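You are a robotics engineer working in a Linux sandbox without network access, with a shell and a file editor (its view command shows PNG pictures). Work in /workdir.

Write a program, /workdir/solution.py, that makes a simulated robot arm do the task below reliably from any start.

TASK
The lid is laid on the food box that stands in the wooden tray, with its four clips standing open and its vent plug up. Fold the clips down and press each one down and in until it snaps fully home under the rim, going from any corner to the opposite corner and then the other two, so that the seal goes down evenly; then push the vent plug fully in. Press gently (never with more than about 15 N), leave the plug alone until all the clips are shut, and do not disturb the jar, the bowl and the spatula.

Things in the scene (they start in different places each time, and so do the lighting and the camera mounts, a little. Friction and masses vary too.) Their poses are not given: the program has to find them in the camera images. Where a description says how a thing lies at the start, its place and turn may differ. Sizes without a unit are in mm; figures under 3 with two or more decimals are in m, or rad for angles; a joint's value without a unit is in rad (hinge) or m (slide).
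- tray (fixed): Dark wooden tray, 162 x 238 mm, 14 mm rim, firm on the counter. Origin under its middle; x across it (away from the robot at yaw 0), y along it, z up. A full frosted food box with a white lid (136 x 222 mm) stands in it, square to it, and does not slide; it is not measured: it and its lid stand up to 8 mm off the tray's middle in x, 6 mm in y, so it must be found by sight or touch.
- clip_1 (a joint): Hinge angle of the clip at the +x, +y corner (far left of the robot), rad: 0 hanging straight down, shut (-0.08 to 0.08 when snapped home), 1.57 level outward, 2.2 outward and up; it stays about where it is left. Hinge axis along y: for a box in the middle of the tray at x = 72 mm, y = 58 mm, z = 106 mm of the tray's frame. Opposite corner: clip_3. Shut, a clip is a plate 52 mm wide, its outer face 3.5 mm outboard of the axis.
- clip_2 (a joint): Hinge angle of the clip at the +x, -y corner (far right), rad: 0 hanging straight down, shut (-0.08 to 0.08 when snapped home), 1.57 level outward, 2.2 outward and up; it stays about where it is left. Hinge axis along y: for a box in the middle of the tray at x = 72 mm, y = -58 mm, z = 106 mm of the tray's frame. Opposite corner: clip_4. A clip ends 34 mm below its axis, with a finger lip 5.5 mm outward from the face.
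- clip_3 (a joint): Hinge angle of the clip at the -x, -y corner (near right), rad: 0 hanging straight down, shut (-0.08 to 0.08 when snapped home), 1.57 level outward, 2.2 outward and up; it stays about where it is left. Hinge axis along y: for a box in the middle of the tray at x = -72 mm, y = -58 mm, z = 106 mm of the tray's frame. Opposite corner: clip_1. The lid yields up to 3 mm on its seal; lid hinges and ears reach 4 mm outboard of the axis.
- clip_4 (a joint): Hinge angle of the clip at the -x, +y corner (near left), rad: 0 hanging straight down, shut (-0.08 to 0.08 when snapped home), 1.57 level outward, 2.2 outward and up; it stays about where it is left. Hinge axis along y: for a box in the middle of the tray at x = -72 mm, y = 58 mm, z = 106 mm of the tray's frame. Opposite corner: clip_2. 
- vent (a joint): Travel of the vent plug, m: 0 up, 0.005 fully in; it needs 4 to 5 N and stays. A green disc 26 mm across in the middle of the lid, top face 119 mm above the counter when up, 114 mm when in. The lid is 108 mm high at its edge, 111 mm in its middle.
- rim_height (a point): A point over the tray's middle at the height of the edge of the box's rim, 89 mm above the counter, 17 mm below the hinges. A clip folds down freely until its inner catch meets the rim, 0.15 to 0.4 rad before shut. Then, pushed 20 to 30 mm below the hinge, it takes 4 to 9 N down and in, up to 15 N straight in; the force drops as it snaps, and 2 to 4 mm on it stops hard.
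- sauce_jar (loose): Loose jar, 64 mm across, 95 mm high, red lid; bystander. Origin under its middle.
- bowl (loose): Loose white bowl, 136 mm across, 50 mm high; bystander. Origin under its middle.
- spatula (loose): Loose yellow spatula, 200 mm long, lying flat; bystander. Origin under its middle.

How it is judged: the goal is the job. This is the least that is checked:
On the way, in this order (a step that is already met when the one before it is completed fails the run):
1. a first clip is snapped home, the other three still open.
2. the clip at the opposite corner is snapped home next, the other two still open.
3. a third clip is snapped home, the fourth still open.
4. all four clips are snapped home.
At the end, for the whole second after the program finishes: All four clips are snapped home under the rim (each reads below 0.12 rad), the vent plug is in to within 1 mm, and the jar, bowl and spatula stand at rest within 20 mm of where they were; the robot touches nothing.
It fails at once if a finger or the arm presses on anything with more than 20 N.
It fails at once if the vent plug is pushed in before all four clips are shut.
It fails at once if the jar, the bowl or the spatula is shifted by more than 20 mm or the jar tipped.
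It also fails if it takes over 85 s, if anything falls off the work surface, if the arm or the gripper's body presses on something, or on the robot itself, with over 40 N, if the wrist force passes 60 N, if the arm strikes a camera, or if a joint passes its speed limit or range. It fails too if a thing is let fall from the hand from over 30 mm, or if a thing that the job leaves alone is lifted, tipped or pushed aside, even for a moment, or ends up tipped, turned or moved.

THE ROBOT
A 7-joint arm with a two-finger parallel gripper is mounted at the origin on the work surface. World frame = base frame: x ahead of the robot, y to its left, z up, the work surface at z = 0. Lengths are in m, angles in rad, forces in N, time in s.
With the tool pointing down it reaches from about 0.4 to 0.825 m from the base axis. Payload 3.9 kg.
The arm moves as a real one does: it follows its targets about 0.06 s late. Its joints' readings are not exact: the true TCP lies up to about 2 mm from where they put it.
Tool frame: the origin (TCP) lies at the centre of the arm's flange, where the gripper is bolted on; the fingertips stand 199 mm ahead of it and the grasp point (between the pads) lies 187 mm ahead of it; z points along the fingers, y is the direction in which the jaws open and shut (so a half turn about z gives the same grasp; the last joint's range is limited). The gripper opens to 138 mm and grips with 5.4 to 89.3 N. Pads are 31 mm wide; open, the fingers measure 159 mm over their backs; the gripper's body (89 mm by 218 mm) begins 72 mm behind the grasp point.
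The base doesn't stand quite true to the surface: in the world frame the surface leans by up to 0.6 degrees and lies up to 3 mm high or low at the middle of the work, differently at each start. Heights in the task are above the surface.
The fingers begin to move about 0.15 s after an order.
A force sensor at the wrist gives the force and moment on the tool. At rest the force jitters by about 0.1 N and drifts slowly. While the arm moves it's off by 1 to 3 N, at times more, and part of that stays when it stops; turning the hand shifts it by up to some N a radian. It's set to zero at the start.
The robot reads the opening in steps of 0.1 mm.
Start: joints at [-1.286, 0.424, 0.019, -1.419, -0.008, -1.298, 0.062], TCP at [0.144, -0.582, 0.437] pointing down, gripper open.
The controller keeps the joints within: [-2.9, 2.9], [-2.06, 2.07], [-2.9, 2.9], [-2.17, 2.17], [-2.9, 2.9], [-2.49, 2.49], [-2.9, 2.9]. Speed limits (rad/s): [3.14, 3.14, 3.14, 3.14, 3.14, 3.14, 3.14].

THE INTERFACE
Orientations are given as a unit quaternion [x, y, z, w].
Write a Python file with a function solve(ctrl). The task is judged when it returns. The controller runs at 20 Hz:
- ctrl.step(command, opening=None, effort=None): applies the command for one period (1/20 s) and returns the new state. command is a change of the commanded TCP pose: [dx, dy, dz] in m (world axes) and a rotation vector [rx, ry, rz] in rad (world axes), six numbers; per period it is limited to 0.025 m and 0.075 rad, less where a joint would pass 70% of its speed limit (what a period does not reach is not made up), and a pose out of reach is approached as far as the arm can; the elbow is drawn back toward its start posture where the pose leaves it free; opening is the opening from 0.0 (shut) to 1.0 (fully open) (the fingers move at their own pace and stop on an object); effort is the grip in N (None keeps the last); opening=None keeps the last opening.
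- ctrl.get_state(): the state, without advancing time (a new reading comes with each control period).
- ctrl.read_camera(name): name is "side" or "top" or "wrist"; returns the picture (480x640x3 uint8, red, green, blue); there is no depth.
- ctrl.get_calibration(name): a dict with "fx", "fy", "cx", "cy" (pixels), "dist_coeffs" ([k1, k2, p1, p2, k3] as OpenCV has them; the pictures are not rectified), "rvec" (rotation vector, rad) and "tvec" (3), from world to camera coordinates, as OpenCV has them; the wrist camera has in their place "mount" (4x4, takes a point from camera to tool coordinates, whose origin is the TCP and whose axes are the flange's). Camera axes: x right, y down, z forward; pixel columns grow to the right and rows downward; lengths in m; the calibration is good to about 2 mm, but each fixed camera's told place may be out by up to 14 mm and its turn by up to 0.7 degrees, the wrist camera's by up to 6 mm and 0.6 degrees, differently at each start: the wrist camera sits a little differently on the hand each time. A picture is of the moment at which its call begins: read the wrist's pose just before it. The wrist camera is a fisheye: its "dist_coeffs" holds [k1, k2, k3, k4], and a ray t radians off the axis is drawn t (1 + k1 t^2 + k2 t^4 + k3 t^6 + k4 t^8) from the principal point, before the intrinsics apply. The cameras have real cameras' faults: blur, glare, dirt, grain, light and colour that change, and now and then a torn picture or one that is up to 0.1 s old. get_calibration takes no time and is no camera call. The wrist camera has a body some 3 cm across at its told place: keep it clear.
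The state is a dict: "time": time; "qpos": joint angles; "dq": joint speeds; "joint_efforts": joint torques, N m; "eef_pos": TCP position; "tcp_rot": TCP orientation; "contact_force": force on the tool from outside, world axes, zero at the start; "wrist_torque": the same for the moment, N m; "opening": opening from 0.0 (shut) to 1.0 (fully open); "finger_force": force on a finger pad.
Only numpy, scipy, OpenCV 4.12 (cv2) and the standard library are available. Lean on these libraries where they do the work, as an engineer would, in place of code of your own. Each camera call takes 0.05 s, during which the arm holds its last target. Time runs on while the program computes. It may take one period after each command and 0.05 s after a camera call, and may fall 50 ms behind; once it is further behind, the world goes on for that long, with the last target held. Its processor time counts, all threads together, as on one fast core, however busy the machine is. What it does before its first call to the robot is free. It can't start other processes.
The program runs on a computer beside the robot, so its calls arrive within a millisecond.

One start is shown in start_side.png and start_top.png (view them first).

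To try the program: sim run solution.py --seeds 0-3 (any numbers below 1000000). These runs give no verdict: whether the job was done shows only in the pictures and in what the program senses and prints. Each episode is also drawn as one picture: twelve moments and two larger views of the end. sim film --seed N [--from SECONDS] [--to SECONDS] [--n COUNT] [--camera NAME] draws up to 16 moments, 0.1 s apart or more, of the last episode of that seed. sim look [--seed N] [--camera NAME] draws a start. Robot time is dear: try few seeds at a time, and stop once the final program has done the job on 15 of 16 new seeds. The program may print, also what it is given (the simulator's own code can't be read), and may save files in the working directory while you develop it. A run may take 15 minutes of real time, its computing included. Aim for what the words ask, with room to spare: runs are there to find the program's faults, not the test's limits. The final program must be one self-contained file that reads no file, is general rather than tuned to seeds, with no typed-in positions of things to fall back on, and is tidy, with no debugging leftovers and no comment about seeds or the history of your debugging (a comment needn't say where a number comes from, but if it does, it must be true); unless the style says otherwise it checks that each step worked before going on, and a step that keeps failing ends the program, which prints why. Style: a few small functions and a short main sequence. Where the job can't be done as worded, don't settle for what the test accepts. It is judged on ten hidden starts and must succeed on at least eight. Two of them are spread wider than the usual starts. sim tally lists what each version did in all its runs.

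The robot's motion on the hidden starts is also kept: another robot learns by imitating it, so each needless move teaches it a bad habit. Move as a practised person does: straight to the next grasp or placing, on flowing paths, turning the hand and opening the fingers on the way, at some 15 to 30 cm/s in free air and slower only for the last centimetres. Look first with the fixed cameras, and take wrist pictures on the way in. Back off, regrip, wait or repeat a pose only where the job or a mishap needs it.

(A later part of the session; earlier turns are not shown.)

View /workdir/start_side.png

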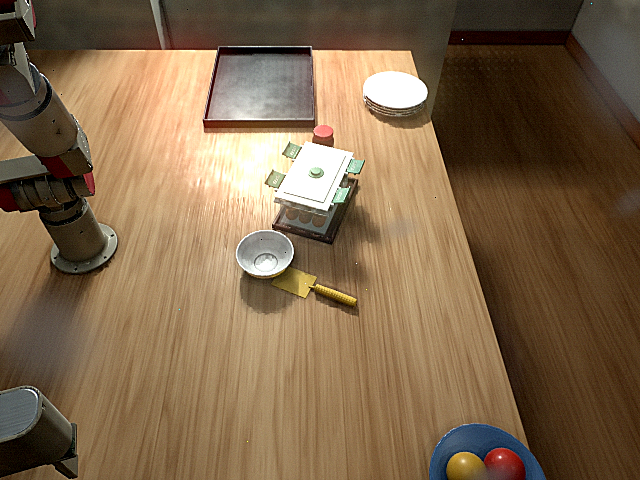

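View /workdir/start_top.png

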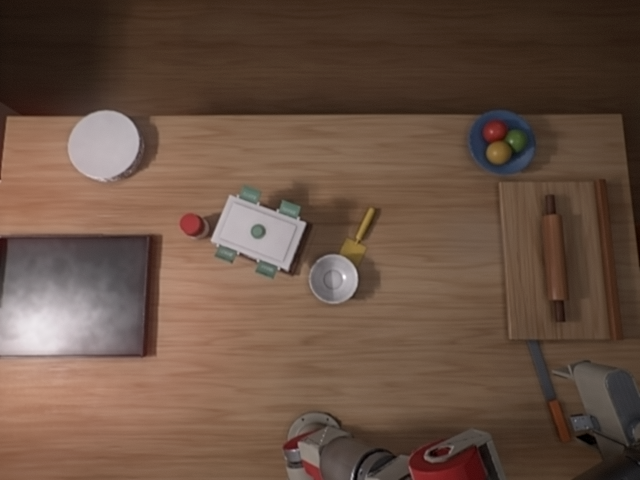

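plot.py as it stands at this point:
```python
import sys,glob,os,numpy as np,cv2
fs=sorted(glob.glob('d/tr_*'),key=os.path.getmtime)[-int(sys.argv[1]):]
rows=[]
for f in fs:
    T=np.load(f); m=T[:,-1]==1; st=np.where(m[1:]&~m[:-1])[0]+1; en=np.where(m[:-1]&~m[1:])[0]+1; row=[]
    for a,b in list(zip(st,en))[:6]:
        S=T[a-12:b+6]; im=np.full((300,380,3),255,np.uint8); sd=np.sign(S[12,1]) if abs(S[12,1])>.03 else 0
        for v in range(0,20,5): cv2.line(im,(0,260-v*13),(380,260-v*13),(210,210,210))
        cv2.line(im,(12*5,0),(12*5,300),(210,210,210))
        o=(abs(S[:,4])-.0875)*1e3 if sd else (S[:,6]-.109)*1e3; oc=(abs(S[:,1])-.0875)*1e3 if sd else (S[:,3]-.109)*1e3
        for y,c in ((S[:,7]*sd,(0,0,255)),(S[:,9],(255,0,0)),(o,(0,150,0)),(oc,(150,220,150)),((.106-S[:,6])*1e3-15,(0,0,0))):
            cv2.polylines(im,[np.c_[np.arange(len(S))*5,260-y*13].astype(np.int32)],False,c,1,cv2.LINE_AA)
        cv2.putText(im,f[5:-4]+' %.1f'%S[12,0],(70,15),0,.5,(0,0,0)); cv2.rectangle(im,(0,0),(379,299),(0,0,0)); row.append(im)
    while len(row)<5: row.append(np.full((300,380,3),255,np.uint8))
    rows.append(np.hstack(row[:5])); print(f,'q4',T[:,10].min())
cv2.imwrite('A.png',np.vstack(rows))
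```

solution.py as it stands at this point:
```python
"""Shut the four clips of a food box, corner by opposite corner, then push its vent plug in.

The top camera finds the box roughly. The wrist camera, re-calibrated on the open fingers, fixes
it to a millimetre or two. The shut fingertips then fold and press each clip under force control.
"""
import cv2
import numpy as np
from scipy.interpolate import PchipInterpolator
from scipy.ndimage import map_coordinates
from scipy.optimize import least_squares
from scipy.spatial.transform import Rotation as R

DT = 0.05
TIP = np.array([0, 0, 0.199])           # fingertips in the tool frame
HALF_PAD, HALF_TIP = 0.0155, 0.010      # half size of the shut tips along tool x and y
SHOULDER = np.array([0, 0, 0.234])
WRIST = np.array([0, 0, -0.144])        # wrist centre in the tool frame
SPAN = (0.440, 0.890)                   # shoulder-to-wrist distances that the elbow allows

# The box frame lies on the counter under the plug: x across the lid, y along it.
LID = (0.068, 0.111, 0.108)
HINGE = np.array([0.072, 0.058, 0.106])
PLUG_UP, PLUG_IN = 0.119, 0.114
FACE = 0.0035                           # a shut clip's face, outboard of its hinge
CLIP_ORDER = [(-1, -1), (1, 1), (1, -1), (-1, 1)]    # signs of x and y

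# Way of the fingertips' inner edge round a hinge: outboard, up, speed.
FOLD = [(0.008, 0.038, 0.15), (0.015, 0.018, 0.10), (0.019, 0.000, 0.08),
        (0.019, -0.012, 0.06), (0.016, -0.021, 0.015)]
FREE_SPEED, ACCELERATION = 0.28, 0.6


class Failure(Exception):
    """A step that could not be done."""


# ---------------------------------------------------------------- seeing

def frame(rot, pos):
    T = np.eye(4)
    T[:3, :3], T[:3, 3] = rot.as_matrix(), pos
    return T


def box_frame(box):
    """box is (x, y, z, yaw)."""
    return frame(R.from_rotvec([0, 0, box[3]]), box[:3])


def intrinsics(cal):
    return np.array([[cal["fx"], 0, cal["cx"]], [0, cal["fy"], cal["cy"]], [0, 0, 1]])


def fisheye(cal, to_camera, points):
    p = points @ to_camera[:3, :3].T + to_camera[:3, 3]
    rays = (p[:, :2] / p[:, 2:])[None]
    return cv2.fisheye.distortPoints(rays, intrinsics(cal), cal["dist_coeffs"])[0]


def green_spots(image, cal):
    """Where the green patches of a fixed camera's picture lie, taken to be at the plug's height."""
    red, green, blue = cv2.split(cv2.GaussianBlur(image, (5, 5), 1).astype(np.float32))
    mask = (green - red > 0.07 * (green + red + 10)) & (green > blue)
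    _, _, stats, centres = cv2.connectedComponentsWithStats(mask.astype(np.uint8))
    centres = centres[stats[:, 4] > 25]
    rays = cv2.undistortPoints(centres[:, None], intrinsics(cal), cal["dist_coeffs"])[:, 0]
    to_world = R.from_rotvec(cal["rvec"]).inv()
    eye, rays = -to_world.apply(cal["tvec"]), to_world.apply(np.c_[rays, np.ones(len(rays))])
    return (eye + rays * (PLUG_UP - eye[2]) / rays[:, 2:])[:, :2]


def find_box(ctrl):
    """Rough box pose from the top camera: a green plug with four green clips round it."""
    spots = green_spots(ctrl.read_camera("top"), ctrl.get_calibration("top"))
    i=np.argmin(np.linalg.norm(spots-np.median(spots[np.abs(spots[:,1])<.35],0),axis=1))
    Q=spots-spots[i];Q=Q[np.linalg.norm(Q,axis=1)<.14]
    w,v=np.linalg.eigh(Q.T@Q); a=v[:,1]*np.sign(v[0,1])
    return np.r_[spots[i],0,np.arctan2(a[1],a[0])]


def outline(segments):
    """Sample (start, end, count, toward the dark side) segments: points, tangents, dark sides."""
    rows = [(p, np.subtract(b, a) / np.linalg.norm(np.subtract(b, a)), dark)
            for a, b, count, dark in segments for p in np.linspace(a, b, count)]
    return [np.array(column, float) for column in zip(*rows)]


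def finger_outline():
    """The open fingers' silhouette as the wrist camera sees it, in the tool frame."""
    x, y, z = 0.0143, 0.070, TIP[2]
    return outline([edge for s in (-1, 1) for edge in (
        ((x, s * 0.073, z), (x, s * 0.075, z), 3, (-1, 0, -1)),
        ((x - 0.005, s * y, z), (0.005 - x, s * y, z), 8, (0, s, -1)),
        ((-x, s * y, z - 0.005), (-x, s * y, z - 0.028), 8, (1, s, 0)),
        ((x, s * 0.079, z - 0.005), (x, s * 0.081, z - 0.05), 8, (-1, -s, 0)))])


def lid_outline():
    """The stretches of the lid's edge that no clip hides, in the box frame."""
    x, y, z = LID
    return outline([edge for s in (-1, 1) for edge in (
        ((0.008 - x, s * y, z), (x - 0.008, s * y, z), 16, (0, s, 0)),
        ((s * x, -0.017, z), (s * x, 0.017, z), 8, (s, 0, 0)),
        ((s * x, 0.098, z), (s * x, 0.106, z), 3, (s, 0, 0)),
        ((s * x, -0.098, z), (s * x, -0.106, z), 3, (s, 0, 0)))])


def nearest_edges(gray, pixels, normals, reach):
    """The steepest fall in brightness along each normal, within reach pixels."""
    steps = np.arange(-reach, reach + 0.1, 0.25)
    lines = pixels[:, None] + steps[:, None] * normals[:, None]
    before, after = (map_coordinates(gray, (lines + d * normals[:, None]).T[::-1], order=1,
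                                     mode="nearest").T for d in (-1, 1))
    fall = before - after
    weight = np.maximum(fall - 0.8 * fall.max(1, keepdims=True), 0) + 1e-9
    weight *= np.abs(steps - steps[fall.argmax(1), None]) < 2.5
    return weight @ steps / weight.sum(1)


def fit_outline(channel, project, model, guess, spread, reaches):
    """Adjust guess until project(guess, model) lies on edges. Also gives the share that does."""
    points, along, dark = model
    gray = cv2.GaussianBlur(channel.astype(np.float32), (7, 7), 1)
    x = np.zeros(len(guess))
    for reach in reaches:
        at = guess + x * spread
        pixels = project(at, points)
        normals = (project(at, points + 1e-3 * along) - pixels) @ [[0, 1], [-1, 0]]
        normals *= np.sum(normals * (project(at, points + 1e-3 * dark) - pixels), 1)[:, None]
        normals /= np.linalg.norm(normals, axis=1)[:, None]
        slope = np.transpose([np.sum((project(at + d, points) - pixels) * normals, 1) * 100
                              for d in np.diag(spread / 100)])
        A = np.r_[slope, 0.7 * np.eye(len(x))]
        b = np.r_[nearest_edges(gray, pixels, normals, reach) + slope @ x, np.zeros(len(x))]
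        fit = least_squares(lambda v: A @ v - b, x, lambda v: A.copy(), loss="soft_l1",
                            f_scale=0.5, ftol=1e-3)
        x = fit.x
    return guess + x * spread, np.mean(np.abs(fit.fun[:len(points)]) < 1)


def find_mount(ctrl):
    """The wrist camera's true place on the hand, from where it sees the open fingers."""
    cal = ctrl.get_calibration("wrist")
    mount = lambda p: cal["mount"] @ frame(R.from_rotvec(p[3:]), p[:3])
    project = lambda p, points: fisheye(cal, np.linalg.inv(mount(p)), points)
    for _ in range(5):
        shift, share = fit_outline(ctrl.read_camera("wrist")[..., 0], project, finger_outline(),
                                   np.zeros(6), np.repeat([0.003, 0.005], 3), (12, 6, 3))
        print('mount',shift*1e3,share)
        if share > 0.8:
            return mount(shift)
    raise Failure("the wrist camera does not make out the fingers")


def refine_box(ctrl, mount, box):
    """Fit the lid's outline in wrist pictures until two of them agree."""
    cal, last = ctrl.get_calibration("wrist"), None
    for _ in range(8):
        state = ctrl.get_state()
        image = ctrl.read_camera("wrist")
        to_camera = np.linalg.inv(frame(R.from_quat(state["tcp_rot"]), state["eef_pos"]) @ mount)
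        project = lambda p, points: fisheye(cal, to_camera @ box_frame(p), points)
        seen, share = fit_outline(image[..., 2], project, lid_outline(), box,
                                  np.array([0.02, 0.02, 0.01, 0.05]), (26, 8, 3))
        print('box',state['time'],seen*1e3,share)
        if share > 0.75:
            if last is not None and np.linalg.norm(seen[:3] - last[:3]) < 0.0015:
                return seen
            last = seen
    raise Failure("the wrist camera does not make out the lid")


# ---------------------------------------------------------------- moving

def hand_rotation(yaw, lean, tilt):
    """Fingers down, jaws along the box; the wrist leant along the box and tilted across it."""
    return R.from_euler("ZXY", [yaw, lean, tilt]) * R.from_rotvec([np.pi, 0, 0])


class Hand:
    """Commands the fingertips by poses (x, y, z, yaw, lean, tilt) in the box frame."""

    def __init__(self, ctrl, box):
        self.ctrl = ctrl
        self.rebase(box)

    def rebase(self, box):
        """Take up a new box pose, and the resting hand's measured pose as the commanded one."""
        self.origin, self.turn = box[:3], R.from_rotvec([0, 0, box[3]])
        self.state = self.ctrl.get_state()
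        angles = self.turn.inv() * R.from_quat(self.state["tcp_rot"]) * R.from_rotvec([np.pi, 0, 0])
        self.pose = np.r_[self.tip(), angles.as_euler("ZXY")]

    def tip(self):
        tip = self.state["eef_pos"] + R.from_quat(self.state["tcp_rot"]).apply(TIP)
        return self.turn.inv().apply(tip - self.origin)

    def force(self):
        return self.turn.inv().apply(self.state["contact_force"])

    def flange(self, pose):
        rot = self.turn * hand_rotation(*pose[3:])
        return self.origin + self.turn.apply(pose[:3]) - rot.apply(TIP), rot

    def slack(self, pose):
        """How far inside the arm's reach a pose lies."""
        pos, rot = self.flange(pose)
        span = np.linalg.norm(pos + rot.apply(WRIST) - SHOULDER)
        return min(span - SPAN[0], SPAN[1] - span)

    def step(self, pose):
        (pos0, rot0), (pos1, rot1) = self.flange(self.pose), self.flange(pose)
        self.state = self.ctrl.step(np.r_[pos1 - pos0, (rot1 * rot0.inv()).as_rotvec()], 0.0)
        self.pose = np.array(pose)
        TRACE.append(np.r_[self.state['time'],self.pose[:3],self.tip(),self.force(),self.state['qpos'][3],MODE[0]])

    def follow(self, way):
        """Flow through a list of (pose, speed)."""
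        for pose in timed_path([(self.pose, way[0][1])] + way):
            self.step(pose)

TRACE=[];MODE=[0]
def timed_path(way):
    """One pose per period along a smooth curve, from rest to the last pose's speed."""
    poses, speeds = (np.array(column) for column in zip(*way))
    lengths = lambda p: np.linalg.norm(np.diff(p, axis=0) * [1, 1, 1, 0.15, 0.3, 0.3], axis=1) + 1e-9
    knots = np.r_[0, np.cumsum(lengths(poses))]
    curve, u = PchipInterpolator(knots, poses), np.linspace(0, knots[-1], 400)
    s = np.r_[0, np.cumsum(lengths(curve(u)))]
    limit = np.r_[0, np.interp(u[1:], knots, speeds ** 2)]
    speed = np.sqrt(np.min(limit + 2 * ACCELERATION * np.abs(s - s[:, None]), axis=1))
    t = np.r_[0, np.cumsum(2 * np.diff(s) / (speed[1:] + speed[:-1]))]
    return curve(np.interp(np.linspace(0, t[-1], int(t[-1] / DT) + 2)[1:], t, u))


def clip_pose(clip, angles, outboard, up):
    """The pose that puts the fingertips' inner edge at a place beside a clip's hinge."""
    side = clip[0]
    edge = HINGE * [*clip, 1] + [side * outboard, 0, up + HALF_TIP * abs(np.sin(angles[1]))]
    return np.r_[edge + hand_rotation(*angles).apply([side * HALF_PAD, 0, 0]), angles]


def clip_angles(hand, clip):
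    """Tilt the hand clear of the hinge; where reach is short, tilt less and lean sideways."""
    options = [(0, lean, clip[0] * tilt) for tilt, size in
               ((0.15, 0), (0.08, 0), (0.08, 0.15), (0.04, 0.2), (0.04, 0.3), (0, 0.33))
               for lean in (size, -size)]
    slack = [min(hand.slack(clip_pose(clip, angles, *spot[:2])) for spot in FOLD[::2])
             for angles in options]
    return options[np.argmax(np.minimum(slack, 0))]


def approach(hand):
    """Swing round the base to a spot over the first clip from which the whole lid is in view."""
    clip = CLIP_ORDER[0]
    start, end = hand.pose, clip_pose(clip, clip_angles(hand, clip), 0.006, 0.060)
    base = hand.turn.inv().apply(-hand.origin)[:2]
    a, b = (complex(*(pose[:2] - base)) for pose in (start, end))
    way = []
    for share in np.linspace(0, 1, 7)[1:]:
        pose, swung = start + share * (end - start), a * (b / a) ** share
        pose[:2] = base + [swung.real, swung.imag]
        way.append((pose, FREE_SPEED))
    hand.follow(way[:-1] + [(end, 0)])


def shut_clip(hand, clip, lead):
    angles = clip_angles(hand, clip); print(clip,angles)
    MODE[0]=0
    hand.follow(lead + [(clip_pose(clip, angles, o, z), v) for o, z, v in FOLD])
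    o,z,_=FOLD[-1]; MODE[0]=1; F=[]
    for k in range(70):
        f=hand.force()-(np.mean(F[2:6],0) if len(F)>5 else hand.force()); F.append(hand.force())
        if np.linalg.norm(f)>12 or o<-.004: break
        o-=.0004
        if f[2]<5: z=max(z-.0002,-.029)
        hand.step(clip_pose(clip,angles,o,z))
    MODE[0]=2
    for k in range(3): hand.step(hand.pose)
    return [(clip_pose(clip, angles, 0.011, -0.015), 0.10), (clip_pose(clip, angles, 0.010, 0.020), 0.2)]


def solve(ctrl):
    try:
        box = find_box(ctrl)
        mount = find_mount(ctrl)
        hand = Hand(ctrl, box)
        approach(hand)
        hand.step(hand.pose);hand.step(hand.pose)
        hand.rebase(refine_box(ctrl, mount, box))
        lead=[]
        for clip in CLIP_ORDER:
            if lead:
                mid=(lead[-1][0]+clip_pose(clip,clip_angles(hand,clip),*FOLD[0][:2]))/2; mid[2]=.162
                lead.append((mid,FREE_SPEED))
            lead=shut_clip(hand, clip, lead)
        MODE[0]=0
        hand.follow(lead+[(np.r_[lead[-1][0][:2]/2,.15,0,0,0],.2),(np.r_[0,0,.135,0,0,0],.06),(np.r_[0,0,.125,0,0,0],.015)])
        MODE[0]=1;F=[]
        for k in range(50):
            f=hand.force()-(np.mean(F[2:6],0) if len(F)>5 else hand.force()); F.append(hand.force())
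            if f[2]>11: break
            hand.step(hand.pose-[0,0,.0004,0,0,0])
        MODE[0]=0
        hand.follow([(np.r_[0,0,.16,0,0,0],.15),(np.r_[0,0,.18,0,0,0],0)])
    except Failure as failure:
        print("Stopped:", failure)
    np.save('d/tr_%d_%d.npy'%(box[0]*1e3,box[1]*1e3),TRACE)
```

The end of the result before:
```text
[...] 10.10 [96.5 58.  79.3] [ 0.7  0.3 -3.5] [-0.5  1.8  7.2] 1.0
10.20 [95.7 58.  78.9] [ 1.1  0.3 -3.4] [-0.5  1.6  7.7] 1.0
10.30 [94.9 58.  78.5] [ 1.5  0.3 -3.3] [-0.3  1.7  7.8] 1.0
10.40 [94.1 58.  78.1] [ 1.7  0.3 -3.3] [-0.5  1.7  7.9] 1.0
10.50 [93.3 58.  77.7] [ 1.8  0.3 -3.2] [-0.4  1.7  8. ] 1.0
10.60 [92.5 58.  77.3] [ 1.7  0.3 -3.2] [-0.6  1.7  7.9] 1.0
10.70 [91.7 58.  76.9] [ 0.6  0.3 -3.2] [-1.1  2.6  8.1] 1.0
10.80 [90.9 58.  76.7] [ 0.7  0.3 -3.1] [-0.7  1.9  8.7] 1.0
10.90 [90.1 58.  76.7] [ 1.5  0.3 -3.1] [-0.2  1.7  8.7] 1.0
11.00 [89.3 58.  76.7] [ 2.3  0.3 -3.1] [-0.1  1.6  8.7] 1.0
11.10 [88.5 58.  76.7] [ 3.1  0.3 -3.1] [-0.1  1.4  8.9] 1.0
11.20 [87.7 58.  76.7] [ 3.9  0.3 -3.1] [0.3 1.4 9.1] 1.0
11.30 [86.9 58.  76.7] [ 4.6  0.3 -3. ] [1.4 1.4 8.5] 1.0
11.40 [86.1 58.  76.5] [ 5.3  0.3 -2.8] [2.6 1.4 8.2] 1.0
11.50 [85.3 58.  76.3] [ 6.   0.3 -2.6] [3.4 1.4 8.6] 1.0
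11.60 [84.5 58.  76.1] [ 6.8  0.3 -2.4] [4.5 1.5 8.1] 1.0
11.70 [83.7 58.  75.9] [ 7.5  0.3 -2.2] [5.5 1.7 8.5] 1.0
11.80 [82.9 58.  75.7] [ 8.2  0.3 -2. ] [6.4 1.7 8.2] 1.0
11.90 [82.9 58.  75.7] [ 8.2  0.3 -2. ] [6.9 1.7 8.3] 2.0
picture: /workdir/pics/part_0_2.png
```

```bash
cd /workdir; python3 - <<'E'
s=open('solution.py').read()
s=s.replace("        print('mount',shift*1e3,share)\n","").replace("        print('box',state['time'],seen*1e3,share)\n","")
s=s.replace("CLIP_ORDER = [(-1, -1), (1, 1), (1, -1), (-1, 1)]    # signs of x and y\n",
"CLIP_NAMES = {(1, 1): \"clip_1\", (1, -1): \"clip_2\", (-1, -1): \"clip_3\", (-1, 1): \"clip_4\"}\n")
s=s.replace("(0.019, -0.012, 0.06), (0.016, -0.021, 0.015)]\nFREE_SPEED, ACCELERATION = 0.28, 0.6\n",
"""(0.019, -0.011, 0.05), (0.016, -0.019, 0.015)]
FREE_SPEED, PRESS_SPEED, ACCELERATION = 0.28, 0.014, 0.6
CLIP_FORCES, PLUG_FORCES = (10.5, 12.5, 13.0), (8.5, 11.0)      # one limit for each try
DOWN_FORCE, BUMP_FORCE = 4.5, 16.0
""")
a=s.index("def green_spots");b=s.index("def outline(")
s=s[:a]+'''def green_spots(image, cal, level):
    """Where the green patches of a fixed camera's picture lie, taken to be at the plug's height."""
    red, green, blue = cv2.split(cv2.GaussianBlur(image, (5, 5), 1).astype(np.float32))
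    mask = (green - red > level * (green + red + 10)) & (green > 0.85 * blue)
    _, _, stats, centres = cv2.connectedComponentsWithStats(mask.astype(np.uint8))
    centres = centres[(stats[:, 4] > 20) & (stats[:, 4] < 800)]
    if not len(centres):
        return centres
    rays = cv2.undistortPoints(centres[:, None], intrinsics(cal), cal["dist_coeffs"])[:, 0]
    to_world = R.from_rotvec(cal["rvec"]).inv()
    eye, rays = -to_world.apply(cal["tvec"]), to_world.apply(np.c_[rays, np.ones(len(rays))])
    return (eye + rays * (PLUG_UP - eye[2]) / rays[:, 2:])[:, :2]


def match_box(spots):
    """The box pose that puts the plug on a spot and at least three open clips on others, if any."""
    spots, yaws = spots @ [1, 1j], np.radians(np.arange(-90, 90))
    clips = np.array(list(CLIP_NAMES)) @ [HINGE[0] + 0.015, 1j * HINGE[1]]
    best, box = np.inf, None
    for plug in spots:
        expected = plug + np.exp(1j * yaws)[:, None] * clips
        miss = np.minimum(np.abs(expected[..., None] - spots).min(-1), 0.018)
        cost = np.where(np.sum(miss < 0.018, 1) >= 3, np.sum(miss ** 2, 1), np.inf)
        if cost.min() < best:
            best, box = cost.min(), np.array([plug.real, plug.imag, 0, yaws[cost.argmin()]])
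    return box


def find_box(ctrl):
    """Rough box pose from the top camera."""
    for _ in range(4):
        image = ctrl.read_camera("top")
        for level in (0.07, 0.11, 0.04, 0.16, 0.01):
            box = match_box(green_spots(image, ctrl.get_calibration("top"), level))
            if box is not None:
                return box
    raise Failure("the top camera does not show the plug and the open clips")


'''+s[b:]
a=s.index("class Hand:")
s=s[:a]+'''def timed_path(way):
    """One pose per period along a smooth curve through (pose, speed) pairs, starting from rest."""
    def distances(poses):
        steps = np.diff(poses, axis=0) * [1, 1, 1, 0.15, 0.3, 0.3]
        return np.r_[0, np.cumsum(np.linalg.norm(steps, axis=1) + 1e-9)]

    poses, speeds = (np.array(column) for column in zip(*way))
    knots = distances(poses)
    curve, u = PchipInterpolator(knots, poses), np.linspace(0, knots[-1], 300)
    s = distances(curve(u))
    limit = np.r_[0, np.interp(u[1:], knots, speeds ** 2)]
    speed = np.sqrt(np.min(limit + 2 * ACCELERATION * np.abs(s - s[:, None]), axis=1))
    t = np.r_[0, np.cumsum(2 * np.diff(s) / (speed[1:] + speed[:-1]))]
    return curve(np.interp(np.linspace(0, t[-1], int(t[-1] / DT) + 2)[1:], t, u))


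class Hand:
    """Commands the shut fingertips by poses (x, y, z, yaw, lean, tilt) in the box frame."""

    def __init__(self, ctrl, box):
        self.ctrl, self.bias = ctrl, np.zeros(3)
        self.rebase(box)

    def rebase(self, box):
        """Take up a new box pose, and the resting hand's measured pose as the commanded one."""
        self.origin, self.turn = box[:3], R.from_rotvec([0, 0, box[3]])
        self.state = self.ctrl.get_state()
        rot = self.turn.inv() * R.from_quat(self.state["tcp_rot"]) * hand_rotation(0, 0, 0).inv()
        self.pose = np.r_[self.tip(), rot.as_euler("ZXY")]

    def tip(self):
        tip = self.state["eef_pos"] + R.from_quat(self.state["tcp_rot"]).apply(TIP)
        return self.turn.inv().apply(tip - self.origin)

    def force(self):
        return self.turn.inv().apply(self.state["contact_force"] - self.bias)

    def flange(self, pose):
        rot = self.turn * hand_rotation(*pose[3:])
        return self.origin + self.turn.apply(pose[:3]) - rot.apply(TIP), rot

    def slack(self, pose):
        """How far inside the arm's reach a pose lies."""
        pos, rot = self.flange(pose)
        span = np.linalg.norm(pos + rot.apply(WRIST) - SHOULDER)
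        return min(span - SPAN[0], SPAN[1] - span)

    def step(self, pose):
        (pos0, rot0), (pos1, rot1) = self.flange(self.pose), self.flange(pose)
        self.state = self.ctrl.step(np.r_[pos1 - pos0, (rot1 * rot0.inv()).as_rotvec()], 0.0)
        self.pose = np.array(pose)

    def nudge(self, velocity):
        self.step(self.pose + np.r_[velocity, 0, 0, 0] * DT)

    def follow(self, way):
        """Flow through (pose, speed) pairs, and zero the force sensor on the last stretch."""
        readings = []
        for pose in timed_path([(self.pose, way[0][1])] + way):
            self.step(pose)
            readings.append(self.state["contact_force"])
            if len(readings) > 4 and np.linalg.norm(self.force()) > BUMP_FORCE:
                raise Failure("the hand met something on its way")
        self.bias = np.median(readings[-20:], axis=0)


# ---------------------------------------------------------------- the job

def clip_pose(clip, angles, outboard, up):
    """The pose that puts the fingertips' inner edge at a place beside a clip's hinge."""
    side = clip[0]
    edge = HINGE * [*clip, 1] + [side * outboard, 0, up + HALF_TIP * abs(np.sin(angles[1]))]
    return np.r_[edge + hand_rotation(*angles).apply([side * HALF_PAD, 0, 0]), angles]


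def plug_pose(up):
    return np.array([0, 0, PLUG_UP + up, 0, 0, 0])


def clip_angles(hand, clip):
    """Tilt the hand clear of the hinge; where reach is short, tilt less and lean sideways."""
    best, chosen = -np.inf, None
    for tilt, lean in ((0.15, 0), (0.08, 0), (0.08, 0.15), (0.04, 0.2), (0.04, 0.3), (0, 0.33)):
        for angles in ((0, lean, clip[0] * tilt), (0, -lean, clip[0] * tilt)):
            slack = min(hand.slack(clip_pose(clip, angles, *spot[:2])) for spot in FOLD[2::2])
            if slack > best:
                best, chosen = slack, angles
        if best >= 0:
            break
    return chosen


def plan_clips(hand):
    """(clip, hand angles) in order, begun so that the hand never leans over an open clip."""
    y = 1 if clip_angles(hand, (-1, -1))[1] < 0 else -1
    return [(clip, clip_angles(hand, clip)) for clip in ((-1, y), (1, -y), (1, y), (-1, -y))]


def approach(hand, clip, angles):
    """Swing round the base to a spot over a near clip, from which the whole lid is in view."""
    start, end = hand.pose, clip_pose(clip, angles, 0.004, 0.065)
    base = hand.turn.inv().apply(-hand.origin)[:2]
    a, b = (complex(*(pose[:2] - base)) for pose in (start, end))
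    way = []
    for share in np.linspace(0, 1, 7)[1:-1]:
        pose, swung = start + share * (end - start), a * (b / a) ** share
        pose[:2] = base + [swung.real, swung.imag]
        way.append((pose, FREE_SPEED))
    hand.follow(way + [(end, 0)])
    hand.step(end)


def cross_over(way_out, way_in):
    """Join two ways by an arch over the plug and the open clips."""
    if not way_out:
        return way_in
    top = (way_out[-1][0] + way_in[0][0]) / 2
    top[2] = max(way_out[-1][0][2], way_in[0][0][2]) + 0.016
    return way_out + [(top, FREE_SPEED)] + way_in


def press_speed(force, limit):
    """Slower as the force nears its limit, since the arm is late in stopping."""
    return PRESS_SPEED * (1 - 0.7 * np.linalg.norm(force) / limit)


def press_clip(hand, clip, angles, limit):
    """Press a folded clip down and in. True if it gave way and then stopped hard, hanging shut."""
    side, hinge, history = clip[0], clip_pose(clip, angles, 0, 0)[:3], []
    for _ in range(int(6 / DT)):
        force, (outboard, _, up) = hand.force(), (hand.tip() - hinge) * [side, 1, 1]
        history.append((outboard, side * force[0]))
        if np.linalg.norm(force) > limit or outboard < FACE - 0.008:
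            break
        floor = np.interp(outboard, [0.007, FOLD[-1][0]], [-0.030, -0.022])
        sink = min(0.002 * (DOWN_FORCE - force[2]), 4 * (up - floor))
        hand.nudge([-side * press_speed(force, limit), 0, -np.clip(sink, -0.01, 0.01)])
    places, pushes = np.transpose(history)
    softer = places[pushes < pushes[-1] - 3]
    stopped_hard = len(softer) > 0 and softer[-1] - outboard < 0.0007
    return stopped_hard and outboard < FACE + 0.004


def shut_clip(hand, clip, angles, way_out):
    """Leave by way_out, fold a clip and snap it home. Returns the way out from that clip."""
    place = lambda spots: [(clip_pose(clip, angles, out, up), speed) for out, up, speed in spots]
    way = cross_over(way_out, place(FOLD))
    for limit in CLIP_FORCES:
        hand.follow(way)
        shut = press_clip(hand, clip, angles, limit)
        up = hand.pose[2] - clip_pose(clip, angles, 0, 0)[2]
        release = place([(0.008, up + 0.002, 0.06)])
        if shut:
            return release + place([(0.013, -0.008, 0.14), (0.011, 0.020, 0.2)])
        print(CLIP_NAMES[clip], "did not snap home at", limit, "N")
        way = release + place(FOLD[-1:])
    hand.follow(release + place([(0.035, -0.015, 0.1), (0.035, 0.050, 0)]))
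    raise Failure(CLIP_NAMES[clip] + " will not snap home")


def push_plug(hand, way_out):
    """Leave by way_out, push the plug down until it stops, and lift the hand clear."""
    way = cross_over(way_out, [(plug_pose(0.016), 0.08), (plug_pose(0.005), PRESS_SPEED)])
    for limit in PLUG_FORCES:
        hand.follow(way)
        while hand.force()[2] < limit and hand.pose[2] > PLUG_IN - 0.012:
            hand.nudge([0, 0, -press_speed(hand.force(), limit)])
        seated = hand.force()[2] >= limit and hand.tip()[2] < PLUG_IN + 0.003
        if seated:
            break
        way = [(plug_pose(0.005), 0.03)]
    hand.follow([(plug_pose(0.03), 0.2), (plug_pose(0.06), 0)])
    if not seated:
        raise Failure("the vent plug will not go in")


def solve(ctrl):
    try:
        box = find_box(ctrl)
        mount = find_mount(ctrl)
        hand = Hand(ctrl, box)
        clips = plan_clips(hand)
        approach(hand, *clips[0])
        hand.rebase(refine_box(ctrl, mount, box))
        way_out = []
        for clip, _ in clips:
            way_out = shut_clip(hand, clip, clip_angles(hand, clip), way_out)
        push_plug(hand, way_out)
        print("All four clips are shut and the plug is in.")
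    except Failure as failure:
        print("Stopped:", failure)
'''
s=s.replace('''def plan_clips(hand):
    """(clip, hand angles) in order, begun so that the hand never leans over an open clip."""''','''def clip_order(hand):
    """Corner, opposite corner, the other two; begun so that the hand leans over no open clip."""''')
s=s.replace("return [(clip, clip_angles(hand, clip)) for clip in ((-1, y), (1, -y), (1, y), (-1, -y))]","return [(-1, y), (1, -y), (1, y), (-1, -y)]")
s=s.replace("def approach(hand, clip, angles):","def approach(hand, clip):").replace("clip_pose(clip, angles, 0.004, 0.065)","clip_pose(clip, clip_angles(hand, clip), 0.004, 0.065)")
s=s.replace("def shut_clip(hand, clip, angles, way_out):","def shut_clip(hand, clip, way_out):").replace("    place = lambda spots","    angles = clip_angles(hand, clip)\n    place = lambda spots")
s=s.replace("plan_clips(hand)","clip_order(hand)").replace("*clips[0])","clips[0])").replace("for clip, _ in clips","for clip in clips").replace("clip, clip_angles(hand, clip), way_out)","clip, way_out)")
open('solution.py','w').write(s)
E
cat > hook.py <<'E'

TRACE=[];MODE=[0];PICS=[]
_step,_nudge,_press,_solve,_fit,_find=Hand.step,Hand.nudge,press_clip,solve,fit_outline,find_box
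def step(self,pose):
    _step(self,pose);TRACE.append(np.r_[self.state['time'],self.pose[:3],self.tip(),self.force(),self.state['qpos'][3],MODE[0]])
def nudge(self,v):
    MODE[0]=1;_nudge(self,v);MODE[0]=0
Hand.step,Hand.nudge=step,nudge
def press_clip(hand,clip,angles,limit):
    r=_press(hand,clip,angles,limit)
    print(clip,angles,r,'stop',np.round((hand.tip()-clip_pose(clip,angles,0,0)[:3])*[clip[0],1,1]*1e3,1),np.round(hand.force(),1),'bias',np.round(hand.bias,1));return r
def fit_outline(*a):
    r=_fit(*a);print('  fit',np.round(r[0]*1e3,1).tolist(),round(r[1],2));PICS.append(a[0]);return r
def find_box(ctrl):
    b=_find(ctrl);BOX.append(b);print('  top',np.round(b*1e3).tolist());return b
BOX=[]
def solve(ctrl):
    _solve(ctrl)
    T=np.array(TRACE);b=BOX[0];np.save('d/tr_%d_%d.npy'%(b[0]*1e3,b[1]*1e3),T)
    F=np.linalg.norm(T[:,7:10],axis=1);near=np.convolve(T[:,-1],np.r_[np.zeros(5),np.ones(6)],'same')>0
    print('plug z %.1f'%(T[np.abs(T[:,4])<.02,6].min()*1e3),'maxF press %.1f free %.1f'%(F[near].max(),F[~near].max()),'q4 %.3f'%T[:,10].min(),'gaps',np.round(T[1:,0][np.diff(T[:,0])>.06],2))
    np.savez('d/im_%d_%d.npz'%(b[0]*1e3,b[1]*1e3),side=ctrl.read_camera('side'),wrist=ctrl.read_camera('wrist'),pics=PICS)
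E
cat solution.py hook.py > dev.py; sim run dev.py --seeds 4-5;sim run dev.py --seeds 1;  python3 plot.py 3
```

View /workdir/A.png

```text
seed 4: ran (23.3 s)
  peaks (forces smoothed over 0.04 s; joint_speed as a share of its limit): {'wrist_N': 11.47, 'joint_speed': 0.41}
  printed:
      top [518.0, -102.0, 0.0, 367.0]
      fit [-0.4, 0.8, -3.6, -0.7, 0.3, 6.1] 1.0
      fit [529.5, -106.8, 3.5, 365.0] 1.0
      fit [529.5, -106.8, 3.4, 365.0] 1.0
    (-1, -1) (0, 0, -0.15) True stop [  3.3  -1.2 -29. ] [-7.4  4.6  6.1] bias [ 1.1 -0.7 -0.2]
    (1, 1) (0, 0, 0.15) True stop [ -0.1  -0.8 -30.4] [ 8.7 -4.1 -5.4] bias [ 0.9  0.2 -0.2]
    (1, -1) (0, 0, 0.15) True stop [  1.5  -1.5 -29. ] [ 9.7 -1.4  4.1] bias [ 0.6 -0.1 -0.5]
    (-1, 1) (0, 0, -0.08) True stop [  4.8  -0.8 -27.5] [-8.7  4.4  5.3] bias [ 0.3 -0.9 -0.1]
    All four clips are shut and the plug is in.
    plug z 114.2 maxF press 11.6 free 10.0 q4 -2.118 gaps [2.95]
seed 5: ran (25.95 s)
  peaks (forces smoothed over 0.04 s; joint_speed as a share of its limit): {'wrist_N': 13.12, 'joint_speed': 0.39}
  printed:
      top [502.0, 20.0, 0.0, 52.0]
      fit [-1.6, 3.1, -0.9, -1.4, -1.2, -3.0] 1.0
      fit [504.4, 17.3, 0.6, 43.8] 0.93
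      fit [504.4, 17.4, 0.5, 43.6] 0.93
    (-1, -1) (0, 0.2, -0.04) True stop [  0.8  -0.4 -28.7] [-9.4  1.9  5.8] bias [ 0.1 -1.  -0.9]
    (1, 1) (0, 0, 0.15) True stop [  2.9  -0.7 -29.1] [9.8 0.6 3.9] bias [ 0.2 -0.6 -0.8]
    (1, -1) (0, 0, 0.15) True stop [  4.7  -1.2 -27.7] [9.8 1.9 4.1] bias [ 0.4 -1.1 -0.5]
    (-1, 1) (0, -0.2, -0.04) False stop [  3.   -1.2 -25.9] [-8.9 -0.3  6.1] bias [-0.5 -0.5 -0.7]
    clip_4 did not snap home at 10.5 N
    (-1, 1) (0, -0.2, -0.04) True stop [  3.   -1.7 -30.1] [-11.1   2.    5.6] bias [-1.  -1.1 -0.8]
    All four clips are shut and the plug is in.
    plug z 113.0 maxF press 12.9 free 7.9 q4 -2.139 gaps [3.3]
seed 4 drawn, picture: /workdir/pics/film_21_4.png
seed 5 drawn, picture: /workdir/pics/film_21_5.png
2 run
seed 1: ran (26.45 s)
  peaks (forces smoothed over 0.04 s; joint_speed as a share of its limit): {'wrist_N': 13.75, 'joint_speed': 0.3}
  printed:
      top [555.0, 40.0, 0.0, -681.0]
      fit [3.7, -3.7, 0.2, 1.2, 0.8, 3.8] 1.0
      fit [566.3, 20.0, -0.2, -705.3] 1.0
      fit [566.3, 19.9, -0.2, -706.1] 1.0
    (-1, -1) (0, 0, -0.15) True stop [  2.6   0.5 -28.9] [-9.1 -2.5  5.8] bias [0.8 0.5 1.5]
    (1, 1) (0, 0, 0.15) True stop [ -0.1  -4.1 -30.7] [ 8.5  3.8 -5.3] bias [0.5 0.5 1. ]
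    (1, -1) (0, 0, 0.15) True stop [  2.   -2.4 -28.7] [9.8 2.  3.9] bias [1.  0.6 1.2]
    (-1, 1) (0, 0, -0.15) False stop [  4.6  -1.6 -27.5] [-8.1 -3.3  5.8] bias [0.4 1.1 1.1]
    clip_4 did not snap home at 10.5 N
    (-1, 1) (0, 0, -0.15) True stop [  4.5  -1.9 -29.6] [-10.9  -3.6   5.1] bias [-0.8  0.7  0.4]
    All four clips are shut and the plug is in.
    plug z 114.2 maxF press 12.7 free 8.5 q4 -2.130 gaps [3.75]
seed 1 drawn, picture: /workdir/pics/film_22_1.png
1 run
d/tr_518_-101.npy q4 -2.1176114229797096
d/tr_502_19.npy q4 -2.1390440849682233
d/tr_555_40.npy q4 -2.130272051554111
```

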